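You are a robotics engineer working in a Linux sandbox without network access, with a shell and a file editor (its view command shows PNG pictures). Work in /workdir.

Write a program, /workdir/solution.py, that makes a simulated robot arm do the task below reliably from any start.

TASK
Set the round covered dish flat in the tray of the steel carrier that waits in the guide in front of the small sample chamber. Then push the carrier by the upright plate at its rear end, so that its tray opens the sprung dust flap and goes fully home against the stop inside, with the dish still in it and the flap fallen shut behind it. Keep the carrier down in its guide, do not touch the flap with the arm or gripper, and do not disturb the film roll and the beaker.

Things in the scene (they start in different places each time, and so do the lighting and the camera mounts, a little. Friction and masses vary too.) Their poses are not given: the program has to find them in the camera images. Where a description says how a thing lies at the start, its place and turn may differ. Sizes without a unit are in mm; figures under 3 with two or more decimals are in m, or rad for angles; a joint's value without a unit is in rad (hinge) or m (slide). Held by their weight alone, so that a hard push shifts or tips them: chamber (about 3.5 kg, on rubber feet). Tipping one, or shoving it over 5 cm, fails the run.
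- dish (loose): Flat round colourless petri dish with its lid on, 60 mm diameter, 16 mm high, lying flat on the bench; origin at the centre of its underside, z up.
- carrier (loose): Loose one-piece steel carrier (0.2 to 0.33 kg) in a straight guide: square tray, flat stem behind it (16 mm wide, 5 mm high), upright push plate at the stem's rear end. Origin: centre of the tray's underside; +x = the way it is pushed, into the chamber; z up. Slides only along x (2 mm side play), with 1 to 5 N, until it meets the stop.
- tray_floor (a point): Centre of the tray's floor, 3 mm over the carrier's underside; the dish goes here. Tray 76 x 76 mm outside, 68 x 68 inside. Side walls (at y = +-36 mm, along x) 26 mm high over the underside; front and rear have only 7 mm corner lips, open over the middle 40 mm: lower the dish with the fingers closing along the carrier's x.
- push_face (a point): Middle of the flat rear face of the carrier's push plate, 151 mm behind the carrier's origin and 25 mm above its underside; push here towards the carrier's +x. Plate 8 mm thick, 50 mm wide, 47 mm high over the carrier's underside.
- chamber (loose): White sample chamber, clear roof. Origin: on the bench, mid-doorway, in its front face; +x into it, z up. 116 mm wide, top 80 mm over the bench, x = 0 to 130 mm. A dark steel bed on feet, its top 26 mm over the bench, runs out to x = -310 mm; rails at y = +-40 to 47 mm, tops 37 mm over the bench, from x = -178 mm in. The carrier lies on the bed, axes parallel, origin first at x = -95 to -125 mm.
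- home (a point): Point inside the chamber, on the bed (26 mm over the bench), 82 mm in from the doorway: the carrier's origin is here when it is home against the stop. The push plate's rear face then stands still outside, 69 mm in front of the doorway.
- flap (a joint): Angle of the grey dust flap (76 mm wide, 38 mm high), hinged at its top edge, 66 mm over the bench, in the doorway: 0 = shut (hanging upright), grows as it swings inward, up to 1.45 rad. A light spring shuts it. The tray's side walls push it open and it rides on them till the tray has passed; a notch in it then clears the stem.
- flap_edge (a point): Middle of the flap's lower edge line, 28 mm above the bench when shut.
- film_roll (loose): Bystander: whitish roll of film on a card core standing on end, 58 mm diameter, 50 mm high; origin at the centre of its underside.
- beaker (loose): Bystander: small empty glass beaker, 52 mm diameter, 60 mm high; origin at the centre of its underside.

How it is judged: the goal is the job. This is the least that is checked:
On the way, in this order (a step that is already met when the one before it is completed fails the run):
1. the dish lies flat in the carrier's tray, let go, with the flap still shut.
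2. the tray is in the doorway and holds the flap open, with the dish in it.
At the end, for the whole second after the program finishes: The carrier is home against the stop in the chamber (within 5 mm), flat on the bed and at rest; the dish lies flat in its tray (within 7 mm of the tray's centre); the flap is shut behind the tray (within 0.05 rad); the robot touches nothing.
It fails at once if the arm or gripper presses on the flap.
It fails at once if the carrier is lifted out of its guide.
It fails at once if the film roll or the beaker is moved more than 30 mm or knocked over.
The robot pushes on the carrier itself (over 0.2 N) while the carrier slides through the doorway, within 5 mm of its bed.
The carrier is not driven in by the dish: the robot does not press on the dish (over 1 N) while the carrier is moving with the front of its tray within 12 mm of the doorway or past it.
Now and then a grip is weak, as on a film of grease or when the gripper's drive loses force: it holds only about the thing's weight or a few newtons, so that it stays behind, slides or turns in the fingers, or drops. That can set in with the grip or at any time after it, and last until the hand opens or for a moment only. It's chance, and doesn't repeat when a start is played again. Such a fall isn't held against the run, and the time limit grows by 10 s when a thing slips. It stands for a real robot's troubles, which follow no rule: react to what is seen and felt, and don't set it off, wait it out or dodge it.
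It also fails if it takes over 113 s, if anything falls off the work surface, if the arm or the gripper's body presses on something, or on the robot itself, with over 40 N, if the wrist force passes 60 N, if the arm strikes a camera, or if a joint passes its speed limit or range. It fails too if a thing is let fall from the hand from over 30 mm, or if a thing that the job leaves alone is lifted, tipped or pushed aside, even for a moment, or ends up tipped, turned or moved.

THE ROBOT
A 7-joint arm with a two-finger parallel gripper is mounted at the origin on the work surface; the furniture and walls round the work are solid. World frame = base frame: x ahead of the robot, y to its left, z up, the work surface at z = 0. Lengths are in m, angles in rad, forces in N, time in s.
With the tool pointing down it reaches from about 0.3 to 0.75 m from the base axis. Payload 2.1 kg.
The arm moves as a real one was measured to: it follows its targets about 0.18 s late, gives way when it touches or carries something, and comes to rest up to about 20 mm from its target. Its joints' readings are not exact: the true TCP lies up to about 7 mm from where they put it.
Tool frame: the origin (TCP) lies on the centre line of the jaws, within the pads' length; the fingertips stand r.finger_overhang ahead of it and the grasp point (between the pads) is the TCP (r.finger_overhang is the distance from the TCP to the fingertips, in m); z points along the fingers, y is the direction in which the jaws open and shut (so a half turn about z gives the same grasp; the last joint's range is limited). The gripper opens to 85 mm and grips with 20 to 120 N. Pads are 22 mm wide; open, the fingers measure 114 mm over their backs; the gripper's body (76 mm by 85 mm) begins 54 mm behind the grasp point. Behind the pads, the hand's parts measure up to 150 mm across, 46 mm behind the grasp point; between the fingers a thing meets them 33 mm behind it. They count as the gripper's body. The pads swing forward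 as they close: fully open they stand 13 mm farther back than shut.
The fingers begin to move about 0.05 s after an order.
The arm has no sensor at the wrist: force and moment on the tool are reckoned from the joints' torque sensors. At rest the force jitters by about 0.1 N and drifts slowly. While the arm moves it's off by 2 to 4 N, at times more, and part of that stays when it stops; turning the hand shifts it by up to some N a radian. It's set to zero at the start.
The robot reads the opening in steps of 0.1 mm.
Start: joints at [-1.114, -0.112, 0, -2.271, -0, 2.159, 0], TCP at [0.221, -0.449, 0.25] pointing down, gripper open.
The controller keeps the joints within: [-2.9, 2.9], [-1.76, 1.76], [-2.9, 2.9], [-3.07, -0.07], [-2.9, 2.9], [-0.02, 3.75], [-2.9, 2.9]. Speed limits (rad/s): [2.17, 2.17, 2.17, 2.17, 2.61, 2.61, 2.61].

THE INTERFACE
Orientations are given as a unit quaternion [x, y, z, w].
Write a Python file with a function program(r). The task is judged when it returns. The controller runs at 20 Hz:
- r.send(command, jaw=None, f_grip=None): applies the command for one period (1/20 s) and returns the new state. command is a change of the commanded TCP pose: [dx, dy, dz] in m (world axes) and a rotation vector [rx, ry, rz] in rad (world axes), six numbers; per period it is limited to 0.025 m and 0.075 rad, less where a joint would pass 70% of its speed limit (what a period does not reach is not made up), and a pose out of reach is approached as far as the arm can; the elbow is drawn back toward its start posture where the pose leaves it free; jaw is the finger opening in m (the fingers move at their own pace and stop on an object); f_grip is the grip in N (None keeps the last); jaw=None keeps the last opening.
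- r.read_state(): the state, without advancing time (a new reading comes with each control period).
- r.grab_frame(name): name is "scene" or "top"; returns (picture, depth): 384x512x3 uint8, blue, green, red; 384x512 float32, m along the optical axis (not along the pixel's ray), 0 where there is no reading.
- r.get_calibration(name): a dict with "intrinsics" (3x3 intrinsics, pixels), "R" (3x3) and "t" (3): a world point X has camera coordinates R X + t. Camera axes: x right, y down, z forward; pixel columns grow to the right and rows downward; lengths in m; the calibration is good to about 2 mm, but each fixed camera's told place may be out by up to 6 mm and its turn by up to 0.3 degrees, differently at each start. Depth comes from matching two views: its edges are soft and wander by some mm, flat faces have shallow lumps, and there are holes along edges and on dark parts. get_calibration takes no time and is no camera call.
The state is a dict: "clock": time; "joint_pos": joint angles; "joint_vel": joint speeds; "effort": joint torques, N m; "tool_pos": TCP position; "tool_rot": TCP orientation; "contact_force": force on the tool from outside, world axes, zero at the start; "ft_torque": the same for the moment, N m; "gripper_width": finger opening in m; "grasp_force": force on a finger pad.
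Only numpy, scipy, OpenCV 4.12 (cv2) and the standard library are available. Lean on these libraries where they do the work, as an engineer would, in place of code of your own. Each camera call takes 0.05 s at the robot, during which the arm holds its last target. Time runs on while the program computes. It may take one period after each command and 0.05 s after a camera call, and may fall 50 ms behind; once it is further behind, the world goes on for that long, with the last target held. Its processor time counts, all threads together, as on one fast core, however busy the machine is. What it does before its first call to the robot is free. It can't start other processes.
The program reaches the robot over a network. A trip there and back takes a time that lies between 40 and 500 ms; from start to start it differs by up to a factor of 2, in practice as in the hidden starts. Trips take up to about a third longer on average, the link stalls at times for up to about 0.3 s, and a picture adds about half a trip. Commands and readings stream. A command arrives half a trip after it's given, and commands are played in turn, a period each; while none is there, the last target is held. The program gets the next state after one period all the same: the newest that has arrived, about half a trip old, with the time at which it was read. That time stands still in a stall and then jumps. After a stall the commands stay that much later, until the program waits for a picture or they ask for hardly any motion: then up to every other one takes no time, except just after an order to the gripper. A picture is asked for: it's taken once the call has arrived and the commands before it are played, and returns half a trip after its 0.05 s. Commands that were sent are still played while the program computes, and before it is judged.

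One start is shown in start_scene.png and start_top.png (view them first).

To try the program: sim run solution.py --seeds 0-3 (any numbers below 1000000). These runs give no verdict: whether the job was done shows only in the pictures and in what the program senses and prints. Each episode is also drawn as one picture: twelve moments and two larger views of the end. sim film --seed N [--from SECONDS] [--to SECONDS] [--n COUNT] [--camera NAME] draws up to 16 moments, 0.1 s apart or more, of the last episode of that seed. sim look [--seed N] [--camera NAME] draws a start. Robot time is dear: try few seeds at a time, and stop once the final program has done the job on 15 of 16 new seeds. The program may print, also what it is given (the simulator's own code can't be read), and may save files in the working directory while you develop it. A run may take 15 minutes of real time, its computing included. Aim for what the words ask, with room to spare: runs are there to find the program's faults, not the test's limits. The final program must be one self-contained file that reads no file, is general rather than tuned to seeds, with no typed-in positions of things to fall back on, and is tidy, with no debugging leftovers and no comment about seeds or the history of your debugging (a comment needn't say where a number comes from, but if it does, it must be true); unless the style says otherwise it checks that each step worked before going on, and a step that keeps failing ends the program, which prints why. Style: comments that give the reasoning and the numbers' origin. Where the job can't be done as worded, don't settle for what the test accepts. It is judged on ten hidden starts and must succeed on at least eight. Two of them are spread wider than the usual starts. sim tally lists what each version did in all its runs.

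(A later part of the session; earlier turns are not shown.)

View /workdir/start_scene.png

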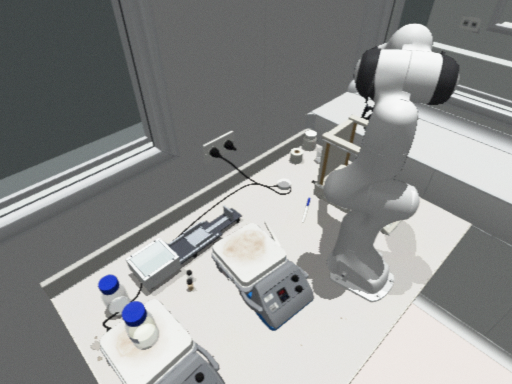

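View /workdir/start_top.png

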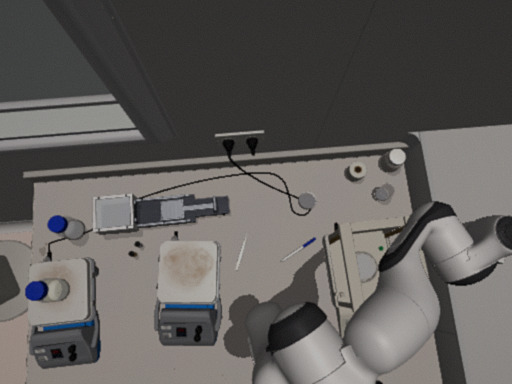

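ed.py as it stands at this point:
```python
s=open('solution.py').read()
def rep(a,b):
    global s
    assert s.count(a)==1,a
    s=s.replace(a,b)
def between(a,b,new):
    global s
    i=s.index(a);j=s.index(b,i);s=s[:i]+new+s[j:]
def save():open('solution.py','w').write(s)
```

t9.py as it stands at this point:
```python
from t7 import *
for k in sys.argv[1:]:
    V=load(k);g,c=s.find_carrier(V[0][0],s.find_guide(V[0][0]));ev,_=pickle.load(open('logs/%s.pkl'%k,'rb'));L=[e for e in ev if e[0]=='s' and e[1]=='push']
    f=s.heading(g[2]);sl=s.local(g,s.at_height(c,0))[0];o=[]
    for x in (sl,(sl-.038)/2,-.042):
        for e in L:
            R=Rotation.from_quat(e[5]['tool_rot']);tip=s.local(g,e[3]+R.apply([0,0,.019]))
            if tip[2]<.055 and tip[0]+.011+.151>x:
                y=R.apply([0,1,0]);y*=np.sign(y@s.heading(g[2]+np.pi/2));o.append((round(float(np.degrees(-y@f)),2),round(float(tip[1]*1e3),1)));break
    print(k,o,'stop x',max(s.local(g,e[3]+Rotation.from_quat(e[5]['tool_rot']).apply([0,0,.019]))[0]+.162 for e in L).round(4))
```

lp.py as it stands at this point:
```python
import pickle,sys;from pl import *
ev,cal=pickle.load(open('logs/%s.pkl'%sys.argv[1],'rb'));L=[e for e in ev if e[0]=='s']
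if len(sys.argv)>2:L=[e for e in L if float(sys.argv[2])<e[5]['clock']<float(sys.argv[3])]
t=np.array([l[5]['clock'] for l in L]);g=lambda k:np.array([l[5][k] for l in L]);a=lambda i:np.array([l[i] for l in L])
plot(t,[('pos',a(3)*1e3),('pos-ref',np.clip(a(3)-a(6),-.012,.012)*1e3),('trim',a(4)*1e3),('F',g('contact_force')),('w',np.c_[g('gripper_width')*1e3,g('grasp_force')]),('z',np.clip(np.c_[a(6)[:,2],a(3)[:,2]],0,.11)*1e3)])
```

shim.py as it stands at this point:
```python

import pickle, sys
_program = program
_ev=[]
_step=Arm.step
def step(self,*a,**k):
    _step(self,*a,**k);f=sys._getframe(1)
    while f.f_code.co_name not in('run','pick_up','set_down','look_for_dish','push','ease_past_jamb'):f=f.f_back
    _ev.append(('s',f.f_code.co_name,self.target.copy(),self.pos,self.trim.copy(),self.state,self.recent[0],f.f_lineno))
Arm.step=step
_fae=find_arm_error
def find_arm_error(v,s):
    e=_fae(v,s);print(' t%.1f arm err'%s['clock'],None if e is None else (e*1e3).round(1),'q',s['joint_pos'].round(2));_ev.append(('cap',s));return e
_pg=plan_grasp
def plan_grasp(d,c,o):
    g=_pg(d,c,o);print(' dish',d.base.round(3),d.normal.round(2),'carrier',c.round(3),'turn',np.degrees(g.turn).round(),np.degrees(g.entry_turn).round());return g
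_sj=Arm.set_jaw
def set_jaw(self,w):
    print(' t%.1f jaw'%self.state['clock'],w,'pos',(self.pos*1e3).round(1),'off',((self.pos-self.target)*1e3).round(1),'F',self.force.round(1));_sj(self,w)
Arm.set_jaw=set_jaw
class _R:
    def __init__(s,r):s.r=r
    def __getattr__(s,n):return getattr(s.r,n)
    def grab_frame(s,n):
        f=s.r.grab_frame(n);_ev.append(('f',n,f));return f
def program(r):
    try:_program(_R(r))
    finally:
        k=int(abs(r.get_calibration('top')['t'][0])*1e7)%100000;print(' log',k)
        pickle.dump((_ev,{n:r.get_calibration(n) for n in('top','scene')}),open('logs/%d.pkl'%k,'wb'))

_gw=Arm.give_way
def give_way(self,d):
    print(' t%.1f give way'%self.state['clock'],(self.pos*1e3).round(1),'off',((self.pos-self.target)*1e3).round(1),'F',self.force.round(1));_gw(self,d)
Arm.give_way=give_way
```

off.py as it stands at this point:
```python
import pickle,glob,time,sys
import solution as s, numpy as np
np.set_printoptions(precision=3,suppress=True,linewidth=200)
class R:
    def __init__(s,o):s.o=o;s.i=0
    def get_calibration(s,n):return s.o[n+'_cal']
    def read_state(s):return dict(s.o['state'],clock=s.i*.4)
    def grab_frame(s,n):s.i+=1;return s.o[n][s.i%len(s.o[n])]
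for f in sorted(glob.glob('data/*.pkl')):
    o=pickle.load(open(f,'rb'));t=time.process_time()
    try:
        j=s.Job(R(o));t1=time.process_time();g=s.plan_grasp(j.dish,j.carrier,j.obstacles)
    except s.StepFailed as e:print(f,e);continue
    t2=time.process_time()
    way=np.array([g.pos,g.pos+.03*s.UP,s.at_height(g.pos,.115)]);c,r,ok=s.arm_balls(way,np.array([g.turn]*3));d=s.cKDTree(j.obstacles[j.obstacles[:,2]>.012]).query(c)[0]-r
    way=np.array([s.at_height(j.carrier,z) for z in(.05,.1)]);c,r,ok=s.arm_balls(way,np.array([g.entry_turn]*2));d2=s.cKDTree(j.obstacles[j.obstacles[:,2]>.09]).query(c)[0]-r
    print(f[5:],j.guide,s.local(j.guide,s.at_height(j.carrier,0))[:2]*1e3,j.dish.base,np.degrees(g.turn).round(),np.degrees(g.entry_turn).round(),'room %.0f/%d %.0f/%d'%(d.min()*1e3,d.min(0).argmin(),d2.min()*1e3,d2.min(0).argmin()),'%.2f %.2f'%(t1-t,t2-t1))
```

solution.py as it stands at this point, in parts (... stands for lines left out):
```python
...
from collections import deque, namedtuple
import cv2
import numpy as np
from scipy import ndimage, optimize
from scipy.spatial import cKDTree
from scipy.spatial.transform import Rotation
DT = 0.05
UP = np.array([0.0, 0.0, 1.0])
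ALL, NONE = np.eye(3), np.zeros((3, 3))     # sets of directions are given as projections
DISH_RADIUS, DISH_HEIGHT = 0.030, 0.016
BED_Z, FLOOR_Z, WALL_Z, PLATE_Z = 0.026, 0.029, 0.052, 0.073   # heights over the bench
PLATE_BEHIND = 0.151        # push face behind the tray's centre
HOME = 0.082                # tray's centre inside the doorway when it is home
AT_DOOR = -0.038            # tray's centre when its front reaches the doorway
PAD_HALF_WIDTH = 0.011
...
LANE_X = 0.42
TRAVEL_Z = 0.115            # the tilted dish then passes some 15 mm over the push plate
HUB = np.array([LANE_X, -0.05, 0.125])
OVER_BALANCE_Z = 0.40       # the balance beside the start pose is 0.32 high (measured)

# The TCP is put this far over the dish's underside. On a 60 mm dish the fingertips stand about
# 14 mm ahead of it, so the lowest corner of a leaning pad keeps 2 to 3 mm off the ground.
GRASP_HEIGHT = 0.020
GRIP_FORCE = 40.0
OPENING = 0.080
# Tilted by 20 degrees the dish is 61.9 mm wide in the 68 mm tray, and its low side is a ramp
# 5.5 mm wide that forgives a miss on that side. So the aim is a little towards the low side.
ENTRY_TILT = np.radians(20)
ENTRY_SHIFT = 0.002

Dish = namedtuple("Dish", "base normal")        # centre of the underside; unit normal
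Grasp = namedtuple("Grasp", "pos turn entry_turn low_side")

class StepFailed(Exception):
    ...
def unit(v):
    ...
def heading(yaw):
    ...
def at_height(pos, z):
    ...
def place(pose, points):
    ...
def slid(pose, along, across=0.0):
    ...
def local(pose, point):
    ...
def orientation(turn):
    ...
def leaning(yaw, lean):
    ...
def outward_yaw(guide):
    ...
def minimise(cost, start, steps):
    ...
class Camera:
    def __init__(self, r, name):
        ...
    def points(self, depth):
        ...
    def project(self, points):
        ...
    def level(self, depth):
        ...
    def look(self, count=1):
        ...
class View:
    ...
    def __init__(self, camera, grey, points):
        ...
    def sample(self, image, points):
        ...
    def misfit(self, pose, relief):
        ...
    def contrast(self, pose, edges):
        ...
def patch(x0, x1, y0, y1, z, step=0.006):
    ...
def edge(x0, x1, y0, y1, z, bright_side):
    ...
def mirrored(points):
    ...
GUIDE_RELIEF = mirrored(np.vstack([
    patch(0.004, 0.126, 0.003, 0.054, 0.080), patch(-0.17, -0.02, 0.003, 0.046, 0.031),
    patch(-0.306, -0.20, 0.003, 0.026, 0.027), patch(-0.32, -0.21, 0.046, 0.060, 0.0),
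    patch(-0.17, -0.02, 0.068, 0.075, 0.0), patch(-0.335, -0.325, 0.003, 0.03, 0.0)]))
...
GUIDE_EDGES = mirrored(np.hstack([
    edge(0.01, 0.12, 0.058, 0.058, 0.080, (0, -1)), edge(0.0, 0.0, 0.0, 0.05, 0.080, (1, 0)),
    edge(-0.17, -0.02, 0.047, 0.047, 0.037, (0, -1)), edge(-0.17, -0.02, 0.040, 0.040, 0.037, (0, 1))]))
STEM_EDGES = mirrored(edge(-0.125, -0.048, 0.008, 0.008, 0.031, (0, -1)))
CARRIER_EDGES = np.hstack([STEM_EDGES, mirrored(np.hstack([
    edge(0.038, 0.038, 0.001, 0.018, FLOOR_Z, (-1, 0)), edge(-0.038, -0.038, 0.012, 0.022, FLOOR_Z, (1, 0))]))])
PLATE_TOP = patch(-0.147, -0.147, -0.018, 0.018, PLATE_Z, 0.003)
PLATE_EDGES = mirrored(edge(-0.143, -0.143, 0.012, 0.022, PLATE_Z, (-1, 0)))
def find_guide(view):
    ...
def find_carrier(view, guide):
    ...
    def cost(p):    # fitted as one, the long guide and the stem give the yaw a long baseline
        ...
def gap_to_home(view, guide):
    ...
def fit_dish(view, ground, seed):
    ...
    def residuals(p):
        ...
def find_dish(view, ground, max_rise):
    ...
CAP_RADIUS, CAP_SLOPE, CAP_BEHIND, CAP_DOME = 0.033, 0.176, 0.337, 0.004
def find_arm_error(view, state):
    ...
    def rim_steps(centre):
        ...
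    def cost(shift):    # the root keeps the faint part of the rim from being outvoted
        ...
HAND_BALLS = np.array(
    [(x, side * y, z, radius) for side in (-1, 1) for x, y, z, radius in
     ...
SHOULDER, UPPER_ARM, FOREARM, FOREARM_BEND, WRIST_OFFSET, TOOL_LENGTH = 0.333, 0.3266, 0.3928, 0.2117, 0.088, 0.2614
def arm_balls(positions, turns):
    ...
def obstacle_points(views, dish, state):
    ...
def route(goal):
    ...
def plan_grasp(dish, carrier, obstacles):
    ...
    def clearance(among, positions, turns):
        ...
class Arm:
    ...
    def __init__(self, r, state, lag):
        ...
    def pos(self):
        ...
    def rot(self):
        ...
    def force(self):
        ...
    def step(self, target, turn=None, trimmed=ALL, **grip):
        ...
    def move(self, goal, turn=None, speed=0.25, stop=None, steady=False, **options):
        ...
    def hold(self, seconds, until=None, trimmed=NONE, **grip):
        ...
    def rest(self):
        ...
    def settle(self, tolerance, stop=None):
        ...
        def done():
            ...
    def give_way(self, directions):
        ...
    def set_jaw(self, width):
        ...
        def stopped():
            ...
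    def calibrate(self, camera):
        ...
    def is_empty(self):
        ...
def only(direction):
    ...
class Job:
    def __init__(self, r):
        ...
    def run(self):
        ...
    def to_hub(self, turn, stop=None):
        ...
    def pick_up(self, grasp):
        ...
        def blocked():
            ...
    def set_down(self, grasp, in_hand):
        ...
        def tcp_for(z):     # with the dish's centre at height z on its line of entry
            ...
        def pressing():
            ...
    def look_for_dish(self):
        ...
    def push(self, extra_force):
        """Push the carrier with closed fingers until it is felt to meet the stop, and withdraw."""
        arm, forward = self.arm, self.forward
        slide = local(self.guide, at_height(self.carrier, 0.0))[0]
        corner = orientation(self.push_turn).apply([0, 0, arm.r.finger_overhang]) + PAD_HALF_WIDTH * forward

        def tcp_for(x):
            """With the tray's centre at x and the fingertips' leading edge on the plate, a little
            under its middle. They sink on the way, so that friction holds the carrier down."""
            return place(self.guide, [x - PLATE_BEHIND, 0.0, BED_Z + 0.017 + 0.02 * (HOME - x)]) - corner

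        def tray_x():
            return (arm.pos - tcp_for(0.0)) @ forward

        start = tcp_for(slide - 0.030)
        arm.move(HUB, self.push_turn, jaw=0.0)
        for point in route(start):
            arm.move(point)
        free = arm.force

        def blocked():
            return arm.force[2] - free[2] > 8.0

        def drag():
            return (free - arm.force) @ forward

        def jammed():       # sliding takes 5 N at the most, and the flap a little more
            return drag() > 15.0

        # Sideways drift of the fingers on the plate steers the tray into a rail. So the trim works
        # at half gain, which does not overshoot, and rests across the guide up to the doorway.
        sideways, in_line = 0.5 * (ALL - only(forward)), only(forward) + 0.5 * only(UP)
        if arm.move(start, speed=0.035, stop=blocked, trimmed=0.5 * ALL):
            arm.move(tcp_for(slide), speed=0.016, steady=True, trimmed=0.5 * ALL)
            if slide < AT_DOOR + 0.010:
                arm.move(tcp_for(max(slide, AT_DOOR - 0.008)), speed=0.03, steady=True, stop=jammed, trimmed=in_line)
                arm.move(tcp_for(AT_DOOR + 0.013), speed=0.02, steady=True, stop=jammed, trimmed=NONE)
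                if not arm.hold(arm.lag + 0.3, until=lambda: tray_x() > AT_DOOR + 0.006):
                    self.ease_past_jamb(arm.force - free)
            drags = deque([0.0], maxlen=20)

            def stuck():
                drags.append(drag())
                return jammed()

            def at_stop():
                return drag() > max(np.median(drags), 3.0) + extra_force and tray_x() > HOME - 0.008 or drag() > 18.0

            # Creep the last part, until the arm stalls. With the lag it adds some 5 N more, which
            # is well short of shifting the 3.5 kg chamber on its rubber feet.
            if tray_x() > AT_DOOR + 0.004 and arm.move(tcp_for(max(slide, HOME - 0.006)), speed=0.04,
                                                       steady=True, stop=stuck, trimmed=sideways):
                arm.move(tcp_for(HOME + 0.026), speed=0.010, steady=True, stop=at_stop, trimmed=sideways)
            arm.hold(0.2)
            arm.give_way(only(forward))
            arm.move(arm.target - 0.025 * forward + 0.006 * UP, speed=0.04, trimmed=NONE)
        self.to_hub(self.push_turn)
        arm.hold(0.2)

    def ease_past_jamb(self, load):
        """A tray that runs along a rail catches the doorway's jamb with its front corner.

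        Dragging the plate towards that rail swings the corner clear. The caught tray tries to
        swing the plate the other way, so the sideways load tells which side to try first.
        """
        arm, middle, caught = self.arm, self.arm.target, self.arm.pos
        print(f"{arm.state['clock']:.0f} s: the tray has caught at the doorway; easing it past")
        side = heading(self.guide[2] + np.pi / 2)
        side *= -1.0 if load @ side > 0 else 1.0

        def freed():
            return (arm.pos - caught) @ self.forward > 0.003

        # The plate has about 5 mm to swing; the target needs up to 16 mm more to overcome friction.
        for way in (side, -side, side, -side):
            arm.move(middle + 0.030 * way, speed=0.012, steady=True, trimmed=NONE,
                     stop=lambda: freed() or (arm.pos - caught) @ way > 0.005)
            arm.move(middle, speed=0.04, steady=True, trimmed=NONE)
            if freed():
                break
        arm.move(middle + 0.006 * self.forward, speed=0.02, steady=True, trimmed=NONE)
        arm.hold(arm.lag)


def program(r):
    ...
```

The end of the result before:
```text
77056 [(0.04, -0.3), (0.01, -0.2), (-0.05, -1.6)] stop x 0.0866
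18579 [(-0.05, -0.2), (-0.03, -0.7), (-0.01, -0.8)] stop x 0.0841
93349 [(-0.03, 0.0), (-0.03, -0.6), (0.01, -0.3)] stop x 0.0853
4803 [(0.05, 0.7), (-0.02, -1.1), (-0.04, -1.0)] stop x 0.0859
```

```bash
cd /workdir; python3 - <<'E'
from ed import *
rep('arm.move(HUB, self.push_turn, jaw=0.0)','arm.move(HUB, self.push_turn, jaw=PUSH_OPENING)')
rep('OPENING = 0.080\n','OPENING = 0.080\nPUSH_OPENING = 0.024        # two fingers well apart on the 50 mm plate keep the carrier straight\n')
save()
E
cat > pushonly.py <<'E'
def program(r):
    j=Job(r);arm=j.arm
    arm.move(at_height(arm.target, OVER_BALANCE_Z), jaw=OPENING)
    arm.move(at_height(HUB, OVER_BALANCE_Z), 0*UP, speed=0.28);arm.move(HUB)
    for p in route(j.carrier):arm.move(p)
    arm.calibrate(j.top);j.to_hub(j.push_turn);j.push(5.);print(j.guide,gap_to_home(j.top.look(),j.guide))
E
(cat solution.py pushonly.py; sed 's/while f.f_code.co_name not in(/while f.f_code.co_name not in("program",/' shim.py) > ex3.py; sim run ex3.py --seeds 2,3,5 | tee o.txt; python3 t9.py $(awk '/ log /{print $2}' o.txt)
```

```text
seed 2: ran (35.35 s, 0.33 s of it while the program computed)
  peaks (forces smoothed over 0.04 s; joint_speed as a share of its limit): {'wrist_N': 12.09, 'joint_speed': 0.43}
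  printed:
     t8.8 arm err [ 4.6 -1.4  0.2] q [ 0.4   0.21  0.23 -2.28 -0.09  2.49  0.69]
    22 s: the tray has caught at the doorway; easing it past
     t29.3 give way [433.1 346.2  61.5] off [  0.4 -12.8   0.3] F [ -0.5 -10.6   4.3]
    [0.43852803 0.42381555 1.53240148] -0.0005000000000001809
     log 77056
seed 3: ran (35.67 s, 0.28 s of it while the program computed)
  peaks (forces smoothed over 0.04 s; joint_speed as a share of its limit): {'wrist_N': 9.66, 'joint_speed': 0.43}
  printed:
     t8.4 arm err [ 2.2 -1.2 -0.7] q [ 0.24  0.22  0.22 -2.26 -0.09  2.49  0.51]
    21 s: the tray has caught at the doorway; easing it past
     t30.5 give way [492.9 160.2  63.6] off [  6.7 -16.8  -0.1] F [  0.6 -11.    0.1]
    [0.48324853 0.36068994 1.60495644] 0.12049999999999991
     log 18579
seed 5: ran (37.41 s, 0.29 s of it while the program computed)
  peaks (forces smoothed over 0.04 s; joint_speed as a share of its limit): {'wrist_N': 10.95, 'joint_speed': 0.43}
  printed:
     t8.9 arm err [ 1.7 -1.8 -0.6] q [ 0.27  0.2   0.22 -2.29 -0.08  2.49  0.54]
    22 s: the tray has caught at the doorway; easing it past
     t32.0 give way [474.8 179.6  63.6] off [  8.1 -15.2  -0.1] F [ -0.9 -11.3   3.5]
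    [0.47190209 0.37837282 1.56057712] 0.12049999999999991
     log 93349
seed 2 drawn, picture: /workdir/pics/film_36_2.png
seed 3 drawn, picture: /workdir/pics/film_36_3.png
seed 5 drawn, picture: /workdir/pics/film_36_5.png
3 run
77056 [(0.06, 0.2), (0.02, -0.3), (-0.03, -1.4)] stop x 0.0868
18579 [(-0.05, -0.2), (-0.03, -0.7), (-0.0, -0.7)] stop x -0.0362
93349 [(-0.04, -0.1), (-0.02, -0.6), (0.01, -0.3)] stop x -0.0343
```

```bash
cd /workdir; python3 t7.py 18579 93349; cp a.png b.png; python3 lp.py 93349 18 33
cat > pushonly2.py <<'E'
def program(r):
    j=Job(r);arm=j.arm;f=j.forward
    arm.move(at_height(arm.target, OVER_BALANCE_Z), jaw=OPENING)
    arm.move(at_height(HUB, OVER_BALANCE_Z), 0*UP, speed=0.28);arm.move(HUB)
    for p in route(j.carrier):arm.move(p)
    arm.calibrate(j.top);j.to_hub(j.push_turn)
    corner = orientation(j.push_turn).apply([0, 0, .019]) + PAD_HALF_WIDTH * f
    T=lambda x:place(j.guide, [x - PLATE_BEHIND, 0.0, BED_Z + 0.017 + 0.02 * (HOME - x)]) - corner
    sl=local(j.guide, at_height(j.carrier, 0.0))[0]
    for goal in (-.045,-.025):
        arm.move(HUB,jaw=0.0)
        for p in route(T(sl-.03)):arm.move(p)
        arm.move(T(sl-.03),speed=.035,trimmed=.5*ALL);arm.move(T(sl),speed=.016,steady=True,trimmed=.5*ALL)
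        arm.move(T(goal),speed=.03,steady=True,trimmed=.5*only(UP));arm.hold(1);print(arm.force,local(j.guide,arm.pos+corner)+[.151,0,0])
        arm.move(arm.target-.03*f,speed=.04,trimmed=NONE);j.to_hub(j.push_turn);arm.hold(.3);j.top.look();arm.hold(.1);sl=goal-.005
E
(cat solution.py pushonly2.py; sed 's/while f.f_code.co_name not in(/while f.f_code.co_name not in("program",/' shim.py) > ex3.py; sim run ex3.py --seeds 3,5 | tee o.txt;python3 t7.py 18579 93349
```

View /workdir/a.png

View /workdir/p.png

```text
18579 [-38.112  -1.194   0.   ] 1.5542700275917
18579 [-38.112  -1.194   0.   ] 1.5542700275917
93349 [-37.806  -0.939   0.   ] 2.384759245381784
93349 [-37.806  -0.939   0.   ] 2.384759245381784
seed 3: ran (35.67 s, 0.29 s of it while the program computed)
  peaks (forces smoothed over 0.04 s; joint_speed as a share of its limit): {'wrist_N': 8.21, 'joint_speed': 0.43}
  printed:
     t8.5 arm err [ 2.2 -1.1 -1. ] q [ 0.24  0.22  0.22 -2.26 -0.09  2.49  0.51]
    [ 0.50976737 -1.05842861 -0.31917116] [-0.04803503 -0.00087807  0.04519135]
    [-0.40720114 -8.23256773  2.71580727] [-0.03720413 -0.00012721  0.04562712]
     log 18579
seed 5: ran (37.29 s, 0.29 s of it while the program computed)
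  peaks (forces smoothed over 0.04 s; joint_speed as a share of its limit): {'wrist_N': 7.79, 'joint_speed': 0.43}
  printed:
     t8.9 arm err [ 1.7 -1.8 -0.6] q [ 0.27  0.2   0.22 -2.29 -0.08  2.49  0.54]
    [ 1.93818865 -3.16902468  2.02225976] [-0.04503827 -0.00056771  0.04519301]
    [-1.12807827 -8.0436503   4.11837342] [-0.03553077  0.0001807   0.04548394]
     log 93349
seed 3 drawn, picture: /workdir/pics/film_38_3.png
seed 5 drawn, picture: /workdir/pics/film_38_5.png
2 run
18579 [-46.255  -2.607   0.   ] -0.9403013515245972
18579 [-37.855  -2.446   0.   ] -0.7642204732478202
93349 [-44.814  -0.338   0.   ] -0.024308281471478975
93349 [-36.129  -0.779   0.   ] -0.2039213213263334
```

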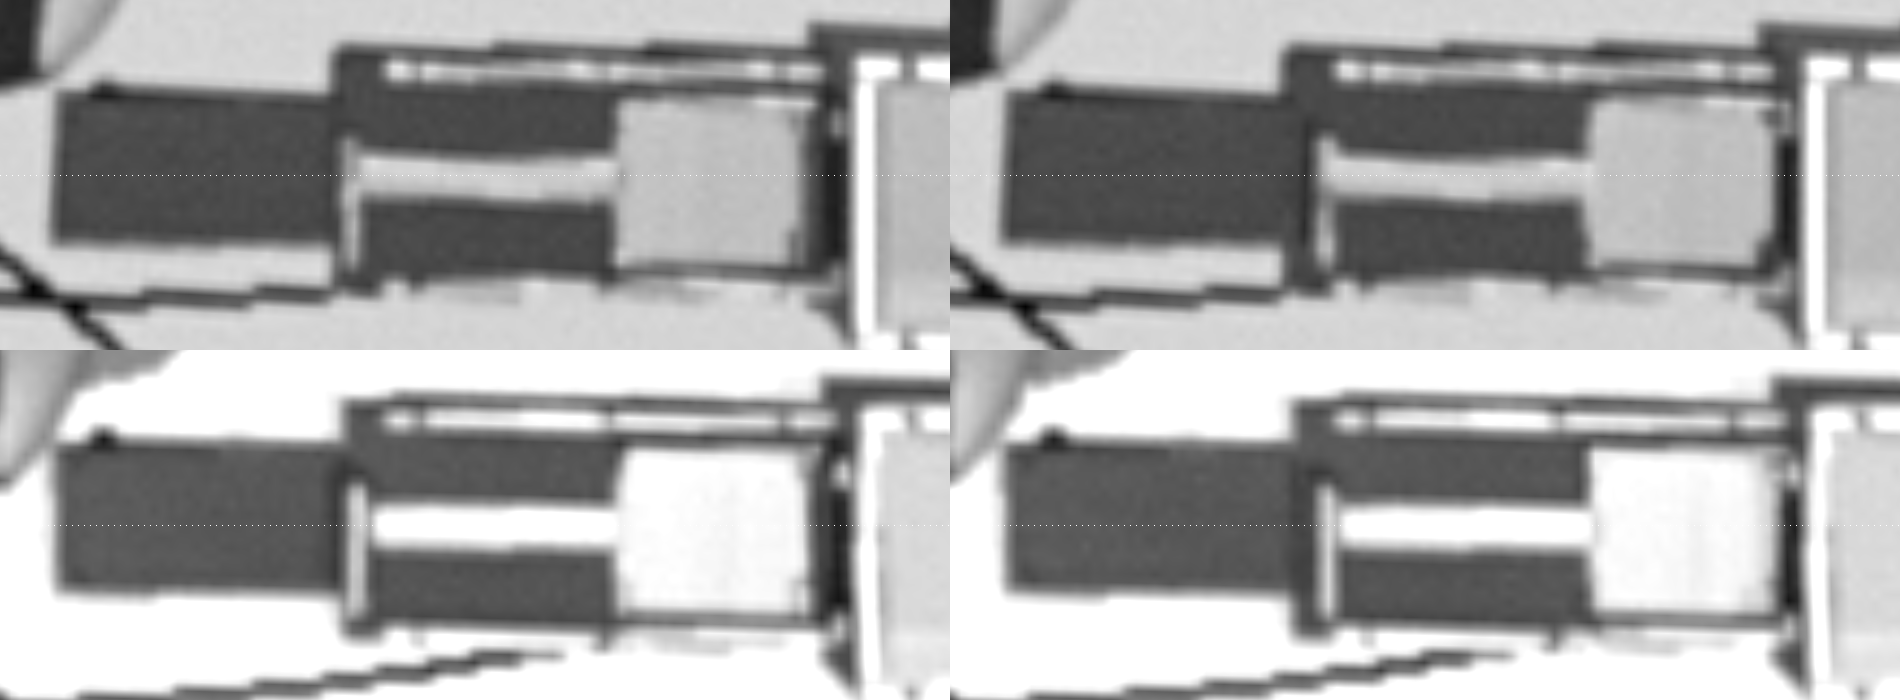

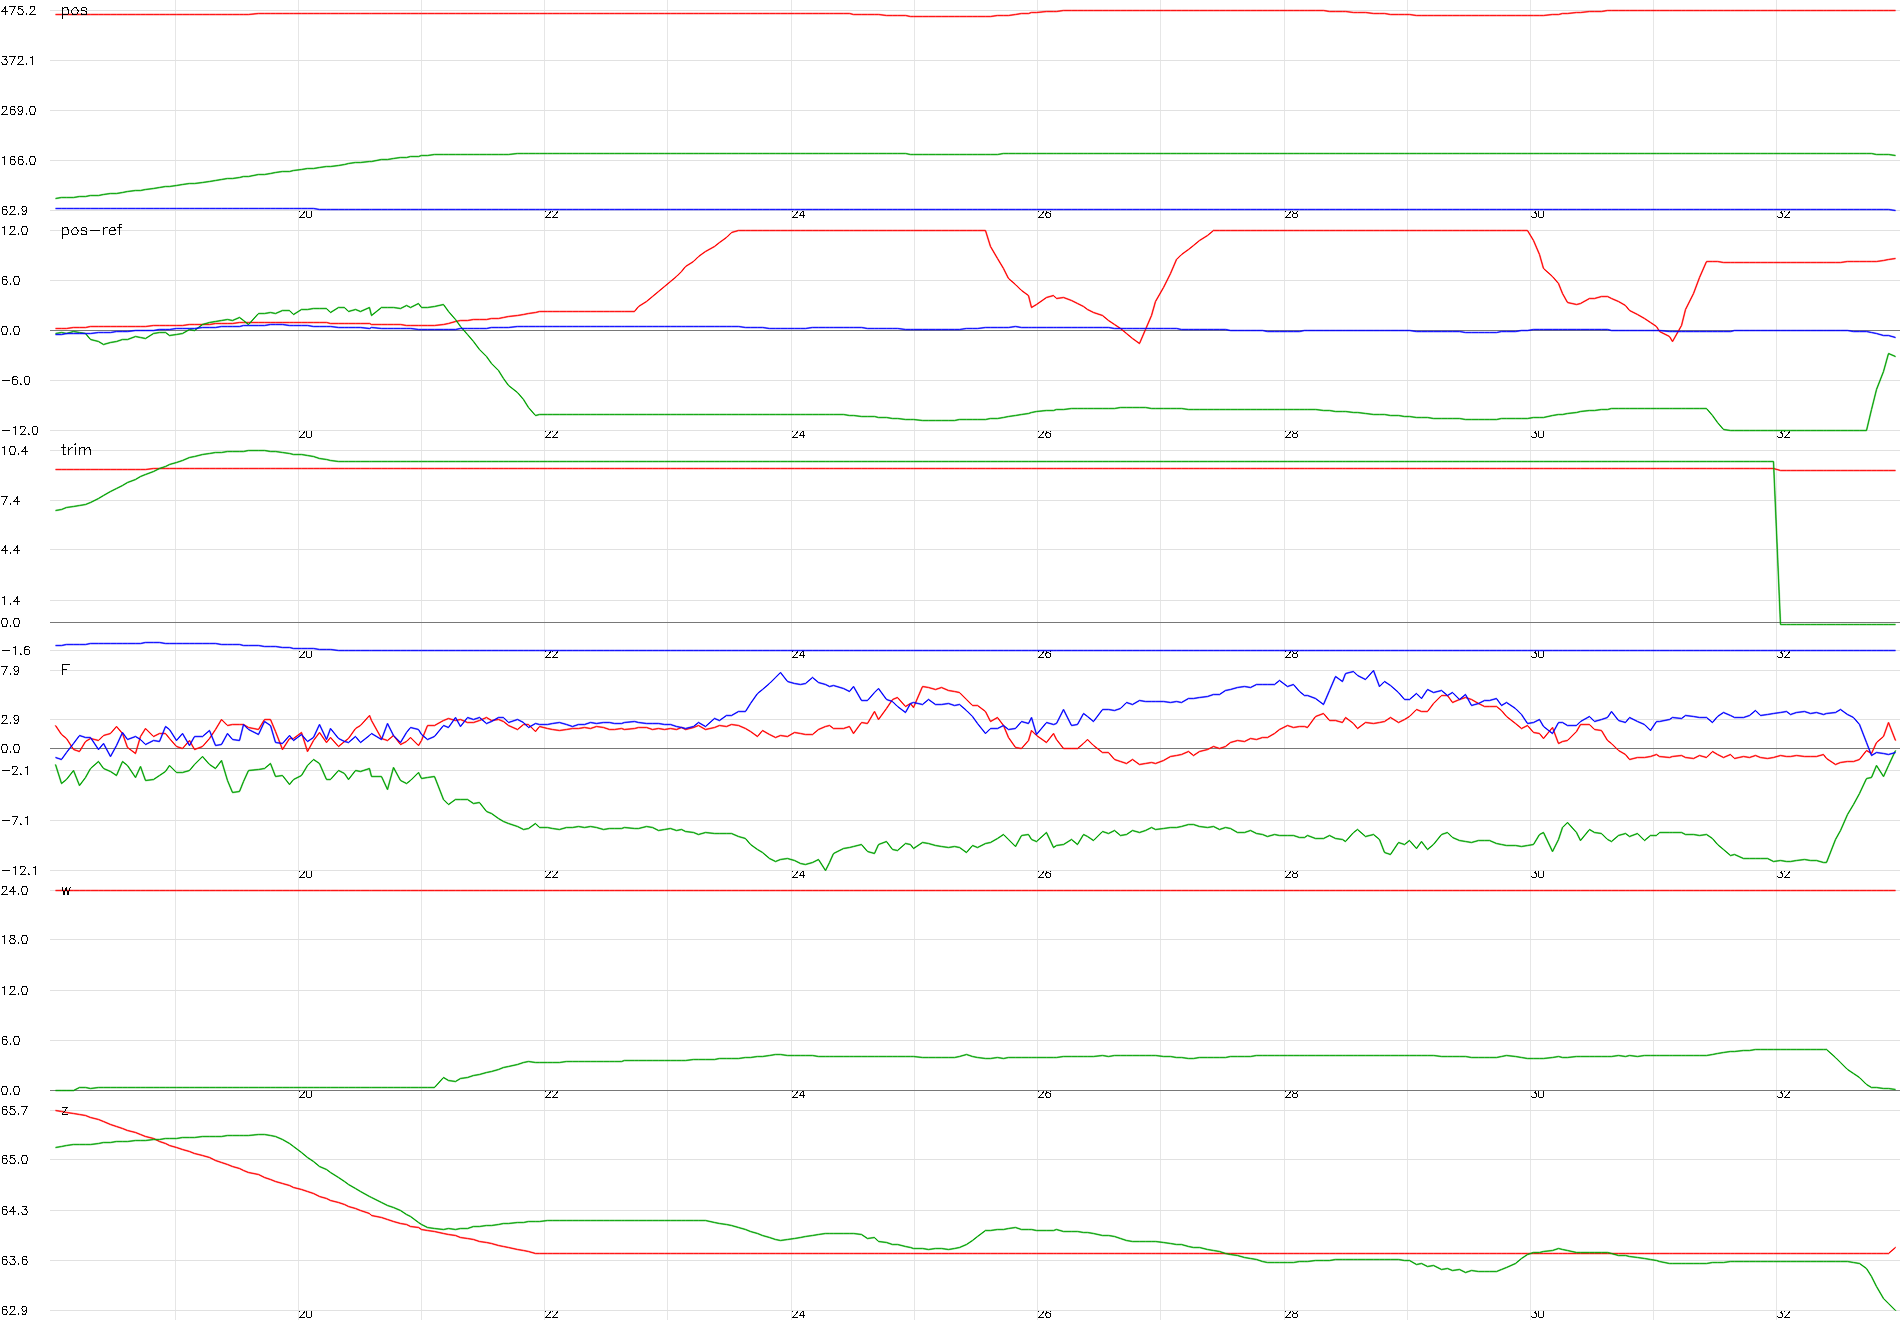

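```bash
cd /workdir; cat > t10.py <<'E'
import pickle,glob
import solution as s, numpy as np
from solution import edge
np.set_printoptions(precision=2,suppress=True,linewidth=200)
class R:
    def __init__(s,o):s.o=o;s.i=0
    def get_calibration(s,n):return s.o[n+'_cal']
    def grab_frame(s,n):s.i+=1;return s.o[n][s.i%len(s.o[n])]
out=[];offs=[]
for f in sorted(glob.glob('data/*.pkl')):
    o=pickle.load(open(f,'rb'));v=s.Camera(R(o),'top').look(2);g,c=s.find_carrier(v,s.find_guide(v));sl=s.local(g,s.at_height(c,0))[0]
    G=[edge(sl-.125,sl-.048,.008,.008,.031,(0,-1)),edge(sl-.125,sl-.048,-.008,-.008,.031,(0,1)),edge(-.17,-.02,.047,.047,.037,(0,-1)),edge(-.17,-.02,.04,.04,.037,(0,1)),edge(-.17,-.02,-.04,-.04,.037,(0,-1)),
       edge(.01,.12,.058,.058,.08,(0,-1)),edge(.01,.12,-.058,-.058,.08,(0,1)),edge(-.305,-.2,-.03,-.03,.026,(0,-1)),edge(sl-.03,sl+.03,-.034,-.034,.029,(0,1))]
    ys=np.arange(-.003,.003,.0001);a=np.radians(np.arange(-1.5,1.5,.05));T=[]
    for e in G:
        xm=e[0,:,0].mean();T.append([[v.contrast(s.slid(g,xm,y)+[0,0,t],e-[xm,0,0])*e.shape[1] for y in ys[::2]] for t in a])
    T=np.array(T);free=np.degrees(a[T.max(2).sum(0).argmax()]);offs.append(ys[::2][T[:,30].argmax(1)]*1e3)
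    w=s.Camera(R(o),'scene').look(1);g2=s.minimise(lambda p:w.misfit(p,s.GUIDE_RELIEF),g,[.005,.005,.02]);g2[2]=g[2];g2,c2=s.find_carrier(w,g2)
    p=s.minimise(lambda p:-w.contrast(p,s.CARRIER_EDGES),c2,[.002,.002,.01])
    out.append([free,np.degrees(g2[2]-g[2]),np.degrees(p[2]-g[2])])
out=np.array(out);print(out.T,out.mean(0),np.median(out,0),out.std(0));print(np.median(offs,0),np.std(offs,0))
E
python3 t10.py; sim look --seed 5 --camera list
```

```text
[[-0.15  0.45 -0.05 -0.3  -0.25 -0.2  -0.35  0.   -0.5  -0.7  -0.3  -0.65 -0.2  -0.15 -0.2  -0.2  -0.25 -0.05 -0.1  -0.3  -1.25 -0.2 ]
 [ 0.19  0.27 -0.09 -0.06  0.22 -0.18  0.08  0.2   0.03  0.41  0.32  0.19  0.6   0.23  0.2  -0.02 -0.35 -0.07 -0.08  0.14  0.29 -0.09]
 [ 0.02 -0.22 -0.41 -0.05 -0.06 -1.91 -0.82 -0.17 -0.82  0.13 -0.18 -0.39  0.4   0.69  0.42 -0.36 -0.25 -0.29 -0.89 -0.48 -0.09  0.09]] [-0.27  0.11 -0.26] [-0.2   0.16 -0.2 ] [0.31 0.21 0.53]
[-0.2 -0.1 -0.4  0.2  1.  -0.2  0.6  0.4  0.9] [0.27 0.35 0.38 0.19 0.36 0.18 0.96 0.56 0.82]
refused: cameras: scene, top
```

```bash
cd /workdir; python3 - <<'E'
from ed import *
rep('jaw=PUSH_OPENING','jaw=0.0')
rep('PUSH_OPENING = 0.024        # two fingers well apart on the 50 mm plate keep the carrier straight\n','')
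rep('self.ease_past_jamb(arm.force - free)','self.ease_past_jamb()')
between('    def ease_past_jamb','\n\ndef program','''    def ease_past_jamb(self):
        """Free a tray that stalls at the doorway, without pushing harder.

        A tray that is about 1 mm or more off the middle catches a jamb with its front corner.
        Dragging the plate towards that side swings the corner clear, and the push that is kept up
        then slips it in. The side cannot be felt reliably, so both are tried in turn.
        """
        arm, middle, caught = self.arm, self.arm.target, self.arm.pos
        print(f"{arm.state['clock']:.0f} s: the tray has caught at the doorway; easing it past")
        outward = heading(outward_yaw(self.guide))

        def freed():
            return (arm.pos - caught) @ self.forward > 0.0035

        # The plate has some 5 mm to swing. The wider sways allow for fingers that slip on it, which
        # brings them nearer the caught side and so betters their lever; turning the hand does too.
        for swing in (0.007, -0.007, 0.013, -0.013):
            side = np.sign(swing) * outward
            twist = np.radians(6) * np.cross(side, self.forward)
            # Friction in the joints swallows up to 16 mm of the target's travel.
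            arm.move(middle + (abs(swing) + 0.026) * side, self.push_turn + twist, speed=0.012, steady=True,
                     trimmed=NONE, stop=lambda: freed() or (arm.pos - caught) @ side > abs(swing))
            arm.move(middle, self.push_turn, speed=0.04, steady=True, trimmed=NONE)
            if freed():
                break
        arm.move(middle + 0.006 * self.forward, speed=0.02, steady=True, trimmed=NONE)
        arm.hold(arm.lag)
''')
save()
E
python3 -c "
import numpy as np;print(np.cross([0,1,0],[1,0,0]))"
(cat solution.py; sed 's/j.push(5.)/g=j.guide;j.guide=slid(g,0,-.006);j.push(5.);j.guide=g/' pushonly.py; sed 's/while f.f_code.co_name not in(/while f.f_code.co_name not in("program",/' shim.py) > ex3.py; sim run ex3.py --seeds 3,5,6,7 | tee o.txt; for k in $(awk '/ log /{print $2}' o.txt); do python3 lp.py $k 19 40; cp p.png p$k.png; done; python3 - <<'E'
import cv2,numpy as np
ks=[l.split()[1] for l in open('/workdir/o.txt') if ' log ' in l]
cv2.imwrite('/workdir/p.png',np.vstack([np.vstack([a[220:440],a[660:880]]) for a in (cv2.imread('/workdir/p%s.png'%k) for k in ks)]))
E
```

View /workdir/p.png

```text
[ 0  0 -1]
seed 3: ran (39.33 s, 0.28 s of it while the program computed)
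  peaks (forces smoothed over 0.04 s; joint_speed as a share of its limit): {'wrist_N': 12.27, 'joint_speed': 0.43}
  printed:
     t8.4 arm err [ 2.2 -1.2 -0.7] q [ 0.24  0.22  0.22 -2.26 -0.09  2.49  0.51]
    21 s: the tray has caught at the doorway; easing it past
     t33.6 give way [489.5 280.2  62.3] off [  1.5 -23.    1.3] F [ -1.2 -12.9   2.6]
    [0.48324853 0.36068994 1.60495644] 0.001499999999999821
     log 18579
seed 5: ran (33.42 s, 0.29 s of it while the program computed)
  peaks (forces smoothed over 0.04 s; joint_speed as a share of its limit): {'wrist_N': 11.4, 'joint_speed': 0.43}
  printed:
     t8.9 arm err [ 1.7 -1.8 -0.6] q [ 0.27  0.2   0.22 -2.29 -0.08  2.49  0.54]
     t27.5 give way [474.  299.5  60.2] off [ -0.  -21.3  -0.8] F [  0.1 -10.9   3.3]
    [0.47190209 0.37837282 1.56057712] -0.0005000000000001809
     log 93349
seed 6: ran (39.75 s, 0.28 s of it while the program computed)
  peaks (forces smoothed over 0.04 s; joint_speed as a share of its limit): {'wrist_N': 13.64, 'joint_speed': 0.42}
  printed:
     t9.0 arm err [-1.7  0.2  0.4] q [ 0.27  0.16  0.22 -2.35 -0.07  2.51  0.54]
    21 s: the tray has caught at the doorway; easing it past
     t34.0 give way [461.1 263.8  62.4] off [  1.7 -13.9   1.2] F [-0.8 -8.6  5.9]
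    [0.45630441 0.34412903 1.57691757] 0.00049999999999982
     log 67350
seed 7: ran (40.23 s, 0.29 s of it while the program computed)
  peaks (forces smoothed over 0.04 s; joint_speed as a share of its limit): {'wrist_N': 12.17, 'joint_speed': 0.43}
  printed:
     t9.1 arm err [-4.  -1.4  1.5] q [ 0.42  0.26  0.22 -2.21 -0.1   2.46  0.71]
    23 s: the tray has caught at the doorway; easing it past
     t34.2 give way [451.7 369.4  62.9] off [ 0.9 -6.8  1.6] F [-1.2 -8.2  4.7]
    [0.44926303 0.44901411 1.55553755] 0.00049999999999982
     log 90583
seed 3 drawn, picture: /workdir/pics/film_42_3.png
seed 5 drawn, picture: /workdir/pics/film_42_5.png
seed 6 drawn, picture: /workdir/pics/film_42_6.png
seed 7 drawn, picture: /workdir/pics/film_42_7.png
4 run
```

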